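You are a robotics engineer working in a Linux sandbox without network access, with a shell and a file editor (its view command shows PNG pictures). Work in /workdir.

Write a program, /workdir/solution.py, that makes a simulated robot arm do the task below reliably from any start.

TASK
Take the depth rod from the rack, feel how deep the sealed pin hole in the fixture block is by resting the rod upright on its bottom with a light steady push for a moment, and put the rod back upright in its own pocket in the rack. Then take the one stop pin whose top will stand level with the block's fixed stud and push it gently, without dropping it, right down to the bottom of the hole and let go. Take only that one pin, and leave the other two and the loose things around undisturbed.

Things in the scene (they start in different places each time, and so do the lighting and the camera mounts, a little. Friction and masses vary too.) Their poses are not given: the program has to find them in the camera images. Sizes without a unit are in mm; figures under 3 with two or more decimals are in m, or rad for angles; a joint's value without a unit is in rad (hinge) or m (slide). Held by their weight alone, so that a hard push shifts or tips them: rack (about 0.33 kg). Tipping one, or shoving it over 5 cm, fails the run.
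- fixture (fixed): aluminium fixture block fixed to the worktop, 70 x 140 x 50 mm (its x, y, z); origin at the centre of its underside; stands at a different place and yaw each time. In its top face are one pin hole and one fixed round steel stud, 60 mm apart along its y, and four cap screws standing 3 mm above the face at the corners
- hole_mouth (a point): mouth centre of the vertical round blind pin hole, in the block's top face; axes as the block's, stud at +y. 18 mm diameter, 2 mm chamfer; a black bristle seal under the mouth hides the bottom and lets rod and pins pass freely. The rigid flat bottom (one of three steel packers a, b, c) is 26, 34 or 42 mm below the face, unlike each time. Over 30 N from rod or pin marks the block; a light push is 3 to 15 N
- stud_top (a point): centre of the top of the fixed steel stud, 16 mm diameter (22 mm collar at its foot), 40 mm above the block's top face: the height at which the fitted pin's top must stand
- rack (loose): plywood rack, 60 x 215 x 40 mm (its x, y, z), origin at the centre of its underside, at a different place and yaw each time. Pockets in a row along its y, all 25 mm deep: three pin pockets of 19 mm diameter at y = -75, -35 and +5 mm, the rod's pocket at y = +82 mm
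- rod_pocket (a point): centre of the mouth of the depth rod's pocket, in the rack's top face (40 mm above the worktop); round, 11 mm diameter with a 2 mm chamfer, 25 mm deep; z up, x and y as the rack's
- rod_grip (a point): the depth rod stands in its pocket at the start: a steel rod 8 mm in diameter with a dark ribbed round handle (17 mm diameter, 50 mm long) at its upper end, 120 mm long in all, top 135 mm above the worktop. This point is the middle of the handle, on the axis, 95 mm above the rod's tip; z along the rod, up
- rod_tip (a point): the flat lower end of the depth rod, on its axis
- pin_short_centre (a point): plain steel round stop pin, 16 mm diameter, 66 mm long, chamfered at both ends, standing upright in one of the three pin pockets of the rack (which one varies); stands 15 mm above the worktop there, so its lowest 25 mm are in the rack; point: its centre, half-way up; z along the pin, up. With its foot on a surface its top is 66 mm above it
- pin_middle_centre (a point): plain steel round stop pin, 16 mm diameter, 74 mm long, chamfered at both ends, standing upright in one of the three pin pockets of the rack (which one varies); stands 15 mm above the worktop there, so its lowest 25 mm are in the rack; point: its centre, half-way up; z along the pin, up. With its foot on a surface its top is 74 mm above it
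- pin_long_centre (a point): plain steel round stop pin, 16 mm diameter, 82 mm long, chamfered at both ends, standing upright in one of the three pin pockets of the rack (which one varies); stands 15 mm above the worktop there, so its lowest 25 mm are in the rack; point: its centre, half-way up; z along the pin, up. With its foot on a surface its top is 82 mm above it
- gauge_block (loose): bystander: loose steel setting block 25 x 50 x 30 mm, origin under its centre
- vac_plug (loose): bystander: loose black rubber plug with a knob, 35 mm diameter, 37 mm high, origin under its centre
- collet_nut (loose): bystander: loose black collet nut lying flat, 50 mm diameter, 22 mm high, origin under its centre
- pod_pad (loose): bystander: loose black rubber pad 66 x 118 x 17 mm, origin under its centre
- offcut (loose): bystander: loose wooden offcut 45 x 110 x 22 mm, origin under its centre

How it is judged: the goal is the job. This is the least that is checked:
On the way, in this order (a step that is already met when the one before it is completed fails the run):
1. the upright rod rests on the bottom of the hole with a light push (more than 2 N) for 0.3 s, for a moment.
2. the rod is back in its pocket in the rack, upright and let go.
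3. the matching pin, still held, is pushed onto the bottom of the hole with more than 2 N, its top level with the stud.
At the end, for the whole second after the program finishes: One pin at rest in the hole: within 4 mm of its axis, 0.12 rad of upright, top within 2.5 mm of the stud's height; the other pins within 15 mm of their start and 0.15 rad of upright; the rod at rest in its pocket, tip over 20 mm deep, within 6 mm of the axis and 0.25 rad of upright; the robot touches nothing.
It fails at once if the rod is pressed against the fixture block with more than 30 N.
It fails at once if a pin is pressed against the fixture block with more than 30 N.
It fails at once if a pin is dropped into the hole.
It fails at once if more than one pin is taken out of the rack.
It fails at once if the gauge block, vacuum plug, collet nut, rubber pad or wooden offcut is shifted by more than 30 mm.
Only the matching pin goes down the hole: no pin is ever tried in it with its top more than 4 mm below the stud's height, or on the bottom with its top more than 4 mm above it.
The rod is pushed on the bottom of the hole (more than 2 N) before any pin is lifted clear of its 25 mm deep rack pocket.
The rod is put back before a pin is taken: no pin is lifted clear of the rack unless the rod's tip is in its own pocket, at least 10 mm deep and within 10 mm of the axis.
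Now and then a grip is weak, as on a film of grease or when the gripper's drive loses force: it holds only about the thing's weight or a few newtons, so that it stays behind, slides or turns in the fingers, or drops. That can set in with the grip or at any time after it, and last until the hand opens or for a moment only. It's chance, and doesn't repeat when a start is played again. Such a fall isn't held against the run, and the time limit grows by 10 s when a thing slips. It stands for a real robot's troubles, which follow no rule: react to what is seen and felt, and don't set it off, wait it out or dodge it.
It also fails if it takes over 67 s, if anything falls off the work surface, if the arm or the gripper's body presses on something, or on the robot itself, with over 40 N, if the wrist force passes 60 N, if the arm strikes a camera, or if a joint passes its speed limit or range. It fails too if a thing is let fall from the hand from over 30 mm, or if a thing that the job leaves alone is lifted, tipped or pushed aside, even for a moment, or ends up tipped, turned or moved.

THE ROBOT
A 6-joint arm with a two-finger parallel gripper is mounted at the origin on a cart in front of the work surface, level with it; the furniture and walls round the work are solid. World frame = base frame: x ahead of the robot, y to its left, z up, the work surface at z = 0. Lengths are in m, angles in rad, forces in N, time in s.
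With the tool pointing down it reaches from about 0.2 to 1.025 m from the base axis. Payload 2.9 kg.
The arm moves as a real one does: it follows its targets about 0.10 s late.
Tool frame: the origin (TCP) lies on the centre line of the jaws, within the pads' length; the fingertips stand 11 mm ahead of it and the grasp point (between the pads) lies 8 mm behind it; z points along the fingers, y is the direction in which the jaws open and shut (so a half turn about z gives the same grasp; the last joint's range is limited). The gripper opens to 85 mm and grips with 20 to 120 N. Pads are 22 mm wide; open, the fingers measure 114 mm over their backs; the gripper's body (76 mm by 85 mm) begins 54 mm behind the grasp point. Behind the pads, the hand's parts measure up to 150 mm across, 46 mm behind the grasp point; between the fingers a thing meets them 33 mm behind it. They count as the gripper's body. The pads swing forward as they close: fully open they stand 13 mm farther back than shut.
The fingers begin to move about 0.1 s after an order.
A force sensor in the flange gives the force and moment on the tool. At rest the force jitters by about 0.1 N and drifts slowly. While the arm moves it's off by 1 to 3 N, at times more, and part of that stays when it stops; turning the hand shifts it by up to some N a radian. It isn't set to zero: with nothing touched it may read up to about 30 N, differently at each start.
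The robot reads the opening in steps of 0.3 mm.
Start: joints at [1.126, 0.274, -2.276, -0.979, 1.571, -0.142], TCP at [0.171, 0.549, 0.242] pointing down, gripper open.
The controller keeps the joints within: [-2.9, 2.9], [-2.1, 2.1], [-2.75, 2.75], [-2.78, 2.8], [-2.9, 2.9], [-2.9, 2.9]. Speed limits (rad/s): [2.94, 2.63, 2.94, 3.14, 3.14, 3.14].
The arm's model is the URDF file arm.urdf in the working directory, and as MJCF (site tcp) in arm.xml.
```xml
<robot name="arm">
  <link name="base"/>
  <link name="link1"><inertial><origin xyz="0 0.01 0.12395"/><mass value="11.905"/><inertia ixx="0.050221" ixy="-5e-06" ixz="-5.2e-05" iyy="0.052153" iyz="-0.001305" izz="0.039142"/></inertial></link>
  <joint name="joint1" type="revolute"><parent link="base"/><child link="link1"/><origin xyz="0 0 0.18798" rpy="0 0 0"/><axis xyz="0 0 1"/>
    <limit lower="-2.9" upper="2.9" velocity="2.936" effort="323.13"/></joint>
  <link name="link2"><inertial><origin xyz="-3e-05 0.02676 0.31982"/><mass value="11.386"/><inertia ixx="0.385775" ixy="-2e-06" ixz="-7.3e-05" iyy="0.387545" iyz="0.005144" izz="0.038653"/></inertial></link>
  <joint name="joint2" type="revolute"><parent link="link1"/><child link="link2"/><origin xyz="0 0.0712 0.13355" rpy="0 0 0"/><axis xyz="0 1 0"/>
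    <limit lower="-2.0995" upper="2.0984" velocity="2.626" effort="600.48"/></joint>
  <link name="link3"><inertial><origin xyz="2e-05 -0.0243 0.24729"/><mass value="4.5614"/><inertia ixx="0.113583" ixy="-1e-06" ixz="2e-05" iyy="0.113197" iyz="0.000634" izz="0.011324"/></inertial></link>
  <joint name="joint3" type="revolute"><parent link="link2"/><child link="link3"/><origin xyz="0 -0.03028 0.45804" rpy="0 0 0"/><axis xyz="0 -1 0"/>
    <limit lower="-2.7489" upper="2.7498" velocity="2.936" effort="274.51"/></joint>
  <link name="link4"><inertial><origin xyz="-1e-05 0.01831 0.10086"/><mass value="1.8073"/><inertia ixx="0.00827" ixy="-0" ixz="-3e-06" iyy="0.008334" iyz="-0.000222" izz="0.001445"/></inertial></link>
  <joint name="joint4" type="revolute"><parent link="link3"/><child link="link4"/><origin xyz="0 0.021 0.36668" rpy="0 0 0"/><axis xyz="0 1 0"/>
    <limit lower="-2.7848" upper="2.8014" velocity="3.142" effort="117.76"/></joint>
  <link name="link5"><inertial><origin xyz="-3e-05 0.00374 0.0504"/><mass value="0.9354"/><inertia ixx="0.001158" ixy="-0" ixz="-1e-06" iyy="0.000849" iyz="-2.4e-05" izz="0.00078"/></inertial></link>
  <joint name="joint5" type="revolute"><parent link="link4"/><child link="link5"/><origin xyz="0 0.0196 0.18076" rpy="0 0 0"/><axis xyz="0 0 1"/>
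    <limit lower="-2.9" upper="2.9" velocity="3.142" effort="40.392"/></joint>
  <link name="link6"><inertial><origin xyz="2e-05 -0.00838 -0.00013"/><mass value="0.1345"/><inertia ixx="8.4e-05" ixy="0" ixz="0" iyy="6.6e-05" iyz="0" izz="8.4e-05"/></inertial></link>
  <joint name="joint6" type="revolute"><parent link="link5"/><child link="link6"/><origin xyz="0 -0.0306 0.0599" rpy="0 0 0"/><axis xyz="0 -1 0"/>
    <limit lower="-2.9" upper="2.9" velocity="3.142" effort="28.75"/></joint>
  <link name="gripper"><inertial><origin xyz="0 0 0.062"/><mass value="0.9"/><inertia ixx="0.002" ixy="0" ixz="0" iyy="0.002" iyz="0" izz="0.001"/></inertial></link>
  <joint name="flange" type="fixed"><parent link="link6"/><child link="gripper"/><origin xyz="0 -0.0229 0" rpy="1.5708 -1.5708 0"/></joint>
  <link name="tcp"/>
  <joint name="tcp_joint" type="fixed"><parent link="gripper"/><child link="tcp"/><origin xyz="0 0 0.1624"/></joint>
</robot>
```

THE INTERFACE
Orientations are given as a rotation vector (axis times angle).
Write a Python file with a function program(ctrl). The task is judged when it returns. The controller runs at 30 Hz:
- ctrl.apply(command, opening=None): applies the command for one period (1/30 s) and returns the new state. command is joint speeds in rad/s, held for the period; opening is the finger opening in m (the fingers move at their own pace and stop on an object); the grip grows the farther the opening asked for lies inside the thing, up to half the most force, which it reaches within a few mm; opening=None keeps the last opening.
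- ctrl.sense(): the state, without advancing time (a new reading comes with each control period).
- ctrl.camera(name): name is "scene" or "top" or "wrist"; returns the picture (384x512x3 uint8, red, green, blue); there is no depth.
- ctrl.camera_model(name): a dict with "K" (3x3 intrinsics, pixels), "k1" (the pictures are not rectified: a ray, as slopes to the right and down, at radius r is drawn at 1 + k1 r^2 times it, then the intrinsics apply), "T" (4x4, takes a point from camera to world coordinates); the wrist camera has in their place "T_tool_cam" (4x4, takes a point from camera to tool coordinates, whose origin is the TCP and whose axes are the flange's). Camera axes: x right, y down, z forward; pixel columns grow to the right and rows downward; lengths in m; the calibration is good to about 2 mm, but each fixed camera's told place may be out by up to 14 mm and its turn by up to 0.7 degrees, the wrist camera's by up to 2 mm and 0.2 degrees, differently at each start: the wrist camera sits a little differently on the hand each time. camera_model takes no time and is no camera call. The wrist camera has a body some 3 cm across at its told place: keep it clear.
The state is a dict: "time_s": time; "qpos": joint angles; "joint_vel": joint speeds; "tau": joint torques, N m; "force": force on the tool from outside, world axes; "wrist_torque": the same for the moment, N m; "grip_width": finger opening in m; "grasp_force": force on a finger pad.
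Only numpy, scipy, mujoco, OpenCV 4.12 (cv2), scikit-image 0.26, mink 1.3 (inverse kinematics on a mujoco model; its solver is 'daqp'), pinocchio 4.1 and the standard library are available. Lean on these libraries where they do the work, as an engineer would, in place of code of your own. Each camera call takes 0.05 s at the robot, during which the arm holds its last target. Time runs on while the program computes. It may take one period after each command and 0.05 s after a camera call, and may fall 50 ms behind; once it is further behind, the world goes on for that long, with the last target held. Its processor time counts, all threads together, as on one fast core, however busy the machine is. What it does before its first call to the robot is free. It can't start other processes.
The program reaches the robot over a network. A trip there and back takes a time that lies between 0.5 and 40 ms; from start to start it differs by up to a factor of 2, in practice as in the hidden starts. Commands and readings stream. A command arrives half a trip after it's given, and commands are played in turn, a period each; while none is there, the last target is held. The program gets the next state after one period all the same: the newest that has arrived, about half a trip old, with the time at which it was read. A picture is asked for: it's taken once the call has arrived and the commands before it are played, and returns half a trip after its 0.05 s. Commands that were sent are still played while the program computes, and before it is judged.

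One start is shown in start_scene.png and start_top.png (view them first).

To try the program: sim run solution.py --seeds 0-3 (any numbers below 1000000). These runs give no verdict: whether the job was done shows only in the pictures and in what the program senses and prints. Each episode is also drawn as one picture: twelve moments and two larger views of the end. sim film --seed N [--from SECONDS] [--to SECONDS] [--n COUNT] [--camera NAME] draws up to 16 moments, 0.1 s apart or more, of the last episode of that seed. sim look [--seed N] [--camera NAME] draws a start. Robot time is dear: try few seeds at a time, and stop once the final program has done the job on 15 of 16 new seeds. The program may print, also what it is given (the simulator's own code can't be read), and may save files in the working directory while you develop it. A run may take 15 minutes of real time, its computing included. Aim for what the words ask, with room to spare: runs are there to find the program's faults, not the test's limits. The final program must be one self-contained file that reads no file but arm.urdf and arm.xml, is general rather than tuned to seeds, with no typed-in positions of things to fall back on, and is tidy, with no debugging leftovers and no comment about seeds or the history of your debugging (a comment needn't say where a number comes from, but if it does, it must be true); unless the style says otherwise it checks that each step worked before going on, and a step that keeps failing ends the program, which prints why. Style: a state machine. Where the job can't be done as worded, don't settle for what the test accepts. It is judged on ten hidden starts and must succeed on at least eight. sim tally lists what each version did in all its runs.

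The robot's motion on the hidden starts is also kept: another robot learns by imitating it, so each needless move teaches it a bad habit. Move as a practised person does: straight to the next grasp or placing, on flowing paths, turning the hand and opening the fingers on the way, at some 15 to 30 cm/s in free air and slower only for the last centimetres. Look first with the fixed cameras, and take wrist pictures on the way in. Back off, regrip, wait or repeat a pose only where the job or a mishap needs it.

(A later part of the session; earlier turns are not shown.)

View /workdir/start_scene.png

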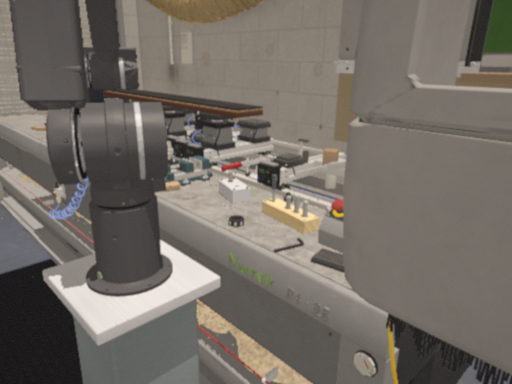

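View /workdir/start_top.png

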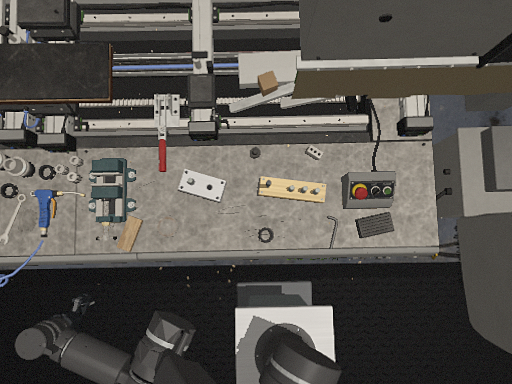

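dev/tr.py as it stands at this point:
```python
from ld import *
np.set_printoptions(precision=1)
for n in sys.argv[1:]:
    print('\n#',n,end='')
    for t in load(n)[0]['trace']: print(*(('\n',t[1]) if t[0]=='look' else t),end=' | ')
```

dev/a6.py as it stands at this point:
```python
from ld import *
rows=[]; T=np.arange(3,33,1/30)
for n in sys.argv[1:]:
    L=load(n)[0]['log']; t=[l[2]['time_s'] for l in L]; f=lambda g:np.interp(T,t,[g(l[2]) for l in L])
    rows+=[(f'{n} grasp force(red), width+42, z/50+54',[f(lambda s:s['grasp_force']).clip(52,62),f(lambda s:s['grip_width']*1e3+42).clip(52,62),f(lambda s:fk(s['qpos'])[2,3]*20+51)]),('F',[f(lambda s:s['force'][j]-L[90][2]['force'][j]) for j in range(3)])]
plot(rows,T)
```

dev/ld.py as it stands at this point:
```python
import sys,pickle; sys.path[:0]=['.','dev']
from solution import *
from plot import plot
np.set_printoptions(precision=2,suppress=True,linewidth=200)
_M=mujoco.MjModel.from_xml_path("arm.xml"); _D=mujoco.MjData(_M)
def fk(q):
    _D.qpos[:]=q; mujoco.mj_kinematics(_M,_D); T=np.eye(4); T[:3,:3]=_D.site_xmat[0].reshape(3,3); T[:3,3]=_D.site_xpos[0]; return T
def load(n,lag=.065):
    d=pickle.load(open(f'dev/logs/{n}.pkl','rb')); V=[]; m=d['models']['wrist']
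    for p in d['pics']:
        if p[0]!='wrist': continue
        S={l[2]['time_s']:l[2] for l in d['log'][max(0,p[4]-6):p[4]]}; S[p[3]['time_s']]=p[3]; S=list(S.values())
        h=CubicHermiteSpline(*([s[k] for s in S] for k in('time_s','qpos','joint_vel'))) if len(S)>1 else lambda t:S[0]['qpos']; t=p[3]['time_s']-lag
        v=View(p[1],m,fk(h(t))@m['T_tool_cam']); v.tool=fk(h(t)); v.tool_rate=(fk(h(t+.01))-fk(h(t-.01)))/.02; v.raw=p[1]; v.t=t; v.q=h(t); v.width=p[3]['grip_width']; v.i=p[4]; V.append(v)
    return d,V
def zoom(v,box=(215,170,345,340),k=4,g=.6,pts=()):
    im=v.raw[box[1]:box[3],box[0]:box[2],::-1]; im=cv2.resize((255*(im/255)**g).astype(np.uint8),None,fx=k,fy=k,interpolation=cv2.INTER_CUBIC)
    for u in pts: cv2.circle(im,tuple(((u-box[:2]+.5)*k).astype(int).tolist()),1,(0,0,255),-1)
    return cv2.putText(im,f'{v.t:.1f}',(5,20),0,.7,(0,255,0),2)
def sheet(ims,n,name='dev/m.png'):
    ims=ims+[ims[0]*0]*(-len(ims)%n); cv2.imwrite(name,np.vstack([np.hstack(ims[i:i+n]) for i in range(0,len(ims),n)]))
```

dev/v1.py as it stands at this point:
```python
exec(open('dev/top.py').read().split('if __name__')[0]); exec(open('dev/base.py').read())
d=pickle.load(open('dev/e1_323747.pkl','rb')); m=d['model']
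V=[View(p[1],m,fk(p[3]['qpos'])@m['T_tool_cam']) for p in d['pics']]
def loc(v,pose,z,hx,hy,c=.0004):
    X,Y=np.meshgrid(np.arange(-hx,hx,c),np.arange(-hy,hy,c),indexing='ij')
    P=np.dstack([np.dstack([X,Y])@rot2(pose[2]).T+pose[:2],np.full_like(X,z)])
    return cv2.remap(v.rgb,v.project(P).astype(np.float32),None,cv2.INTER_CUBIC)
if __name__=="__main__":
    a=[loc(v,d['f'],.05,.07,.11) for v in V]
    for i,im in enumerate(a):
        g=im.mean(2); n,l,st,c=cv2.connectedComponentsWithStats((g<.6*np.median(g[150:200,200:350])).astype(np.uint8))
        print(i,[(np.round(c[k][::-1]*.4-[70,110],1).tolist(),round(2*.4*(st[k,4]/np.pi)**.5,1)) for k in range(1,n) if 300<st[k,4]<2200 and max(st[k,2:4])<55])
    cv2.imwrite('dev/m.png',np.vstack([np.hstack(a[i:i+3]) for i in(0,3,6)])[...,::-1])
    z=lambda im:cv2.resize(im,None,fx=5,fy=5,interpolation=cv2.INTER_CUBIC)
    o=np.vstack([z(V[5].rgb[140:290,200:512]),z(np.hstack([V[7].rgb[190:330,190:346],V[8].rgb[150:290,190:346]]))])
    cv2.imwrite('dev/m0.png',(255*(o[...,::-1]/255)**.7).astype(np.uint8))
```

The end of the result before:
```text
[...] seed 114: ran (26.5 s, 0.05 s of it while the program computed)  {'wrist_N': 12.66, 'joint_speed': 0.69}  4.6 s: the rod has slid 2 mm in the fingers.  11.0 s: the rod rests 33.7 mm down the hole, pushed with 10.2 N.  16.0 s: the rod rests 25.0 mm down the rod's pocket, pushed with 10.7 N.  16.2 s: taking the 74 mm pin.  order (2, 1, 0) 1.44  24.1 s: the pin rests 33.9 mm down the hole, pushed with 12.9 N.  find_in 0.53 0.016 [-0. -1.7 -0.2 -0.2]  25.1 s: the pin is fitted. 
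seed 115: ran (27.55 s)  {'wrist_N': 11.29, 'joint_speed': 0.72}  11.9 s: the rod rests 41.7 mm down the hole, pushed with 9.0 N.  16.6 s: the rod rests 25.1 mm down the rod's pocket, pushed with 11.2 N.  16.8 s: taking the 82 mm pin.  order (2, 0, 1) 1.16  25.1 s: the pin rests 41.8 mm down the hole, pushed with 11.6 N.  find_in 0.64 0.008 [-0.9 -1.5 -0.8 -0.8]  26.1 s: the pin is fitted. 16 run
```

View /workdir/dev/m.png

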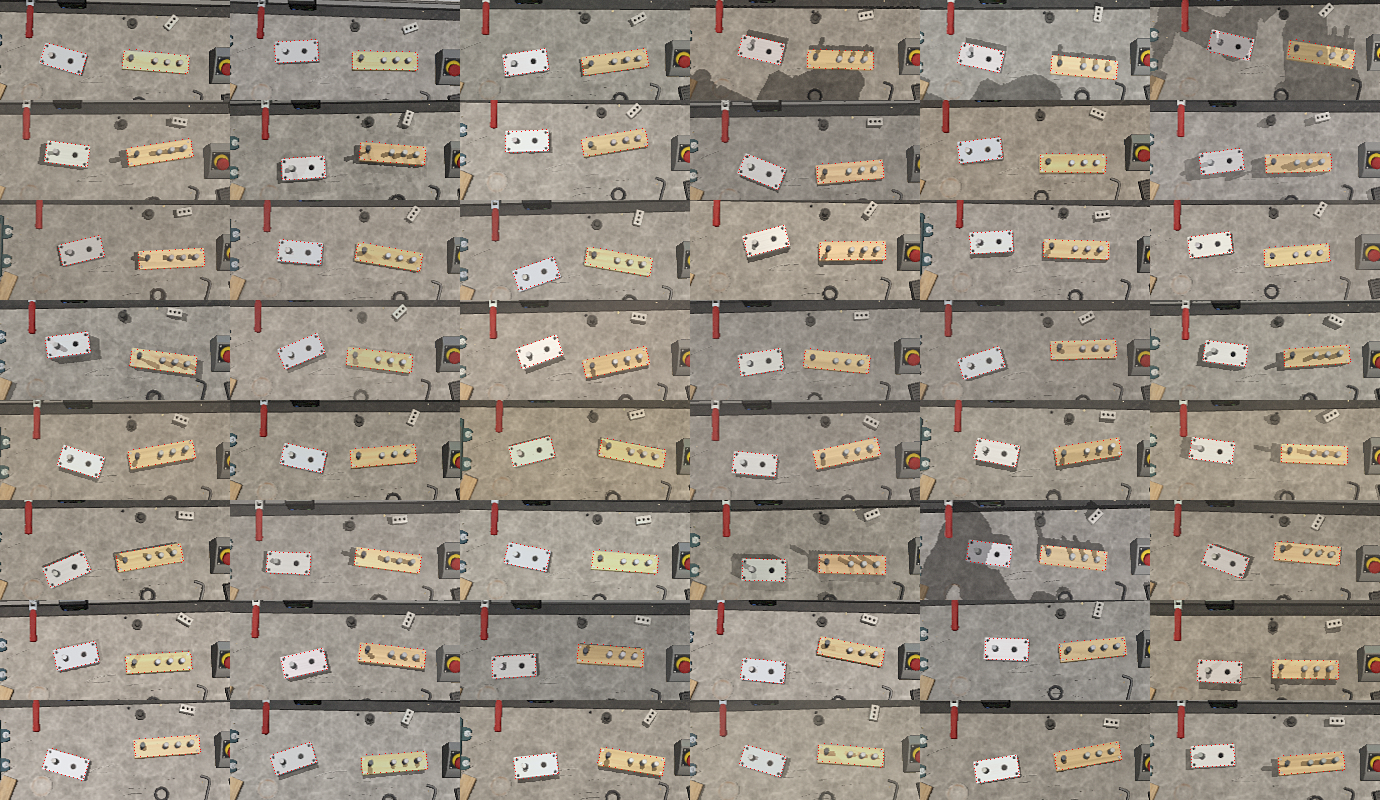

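```bash
cd /workdir; python dev/tr.py 112| tr -s ' ' | sed 's/refine [^|]*//g'; python dev/a6.py 112 100 114; grep drawn dev/last.txt | head -2; python - <<'E'
import sys; sys.path.insert(0,'dev')
from ld import *
ims=[]
for n in range(100,116):
    d,V=load(n); S=Scene(); S.model=d['models']['wrist']; S.x=[t for t in d['trace'] if t[0]=='refine'][-1][3]/1e3; v=V[-1]
    a=zoom(v,(225,170,305,250),3,.7,v.project(S.point(FIXTURE,HOLE_Y,.09)+.0076*ring(8),S.camera(v,S.x)))
    v=[w for w in V if w.width>.03 and abs(w.tool[1,0])>.9][0]
    ims.append(np.hstack([a,cv2.putText(v.raw[:240,140:380,::-1].copy(),str(n),(5,20),0,.7,(0,255,0),2)]))
    g=np.array([l[2]['grasp_force'] for l in d['log']]); sh=np.array([l[4]<.01 for l in d['log']]); print(n,'weak onsets',int(((g[:-1]>48)&(g[1:]<48)&sh[1:]).sum()),end='; ')
sheet(ims,4)
V=load(112)[1]; sheet([zoom(v,(215,150,345,350),k=3) for v in V[2:12]],5,'dev/m0.png')
E
```

View /workdir/dev/m.png

View /workdir/dev/m0.png

```text

# 112
 2.62 | pads [0. 0. 0. 0. 0. 0.] | | | 
 3.04 | | | 
 4.03 | peg rod 0.0 [ 0.9 0. -21.2] [ 1.3 0. 98.8] | 
 4.44 | peg rod 0.0 [ 0.9 0. -21.2] [ 1.5 0. 98.8] | 
 5.46 | peg rod 0.0 [ -1.5 0. -20.6] [-1.7 0. 99.4] | 
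 7.21 | | peg rod 0.0 [ -1.1 0. -20.6] [-1.3 0. 99.4] | 
 9.8 | peg rod 0.003 [ -0.9 0. -17.6] [ -0.7 0. 102.4] | 
 10.82 | peg rod 0.0 [ -1.5 0. -20.6] [-1.7 0. 99.4] | 
 13.03 | peg rod 0.0 [ -1.9 0. -20.6] [-2.1 0. 99.4] | 
 14.78 | | peg rod 0.004 [ -1.8 0. -16.6] [ 1.4 0. 103.4] | 
 18.77 | peg rod 0.0 [ -2. 0. -16.6] [ 1.6 0. 103.4] | 
 19.79 | peg rod 0.0 [ -2.5 0. -20.8] [-2.7 0. 99.2] | 
 23.27 | | 
 24.32 | peg pin 0.0 [ 1.3 0. -16.6] [ 1.3 0. 49.4] | 
 26.54 | | peg pin 0.0 [ 0.9 0. -16.6] [ 0.1 0. 49.4] | 
 29.62 | peg pin 0.0 [ 0.9 0. -16.6] [ 0.1 0. 49.4] | 
 30.65 | | seed 100 drawn, picture: /workdir/pics/film_54_100.png
seed 101 drawn, picture: /workdir/pics/film_54_101.png
100 weak onsets 1; 101 weak onsets 0; 102 weak onsets 1; 103 weak onsets 0; 104 weak onsets 0; 105 weak onsets 0; 106 weak onsets 0; 107 weak onsets 0; 108 weak onsets 0; 109 weak onsets 0; 110 weak onsets 0; 111 weak onsets 0; 112 weak onsets 1; 113 weak onsets 0; 114 weak onsets 1; 115 weak onsets 0;
```

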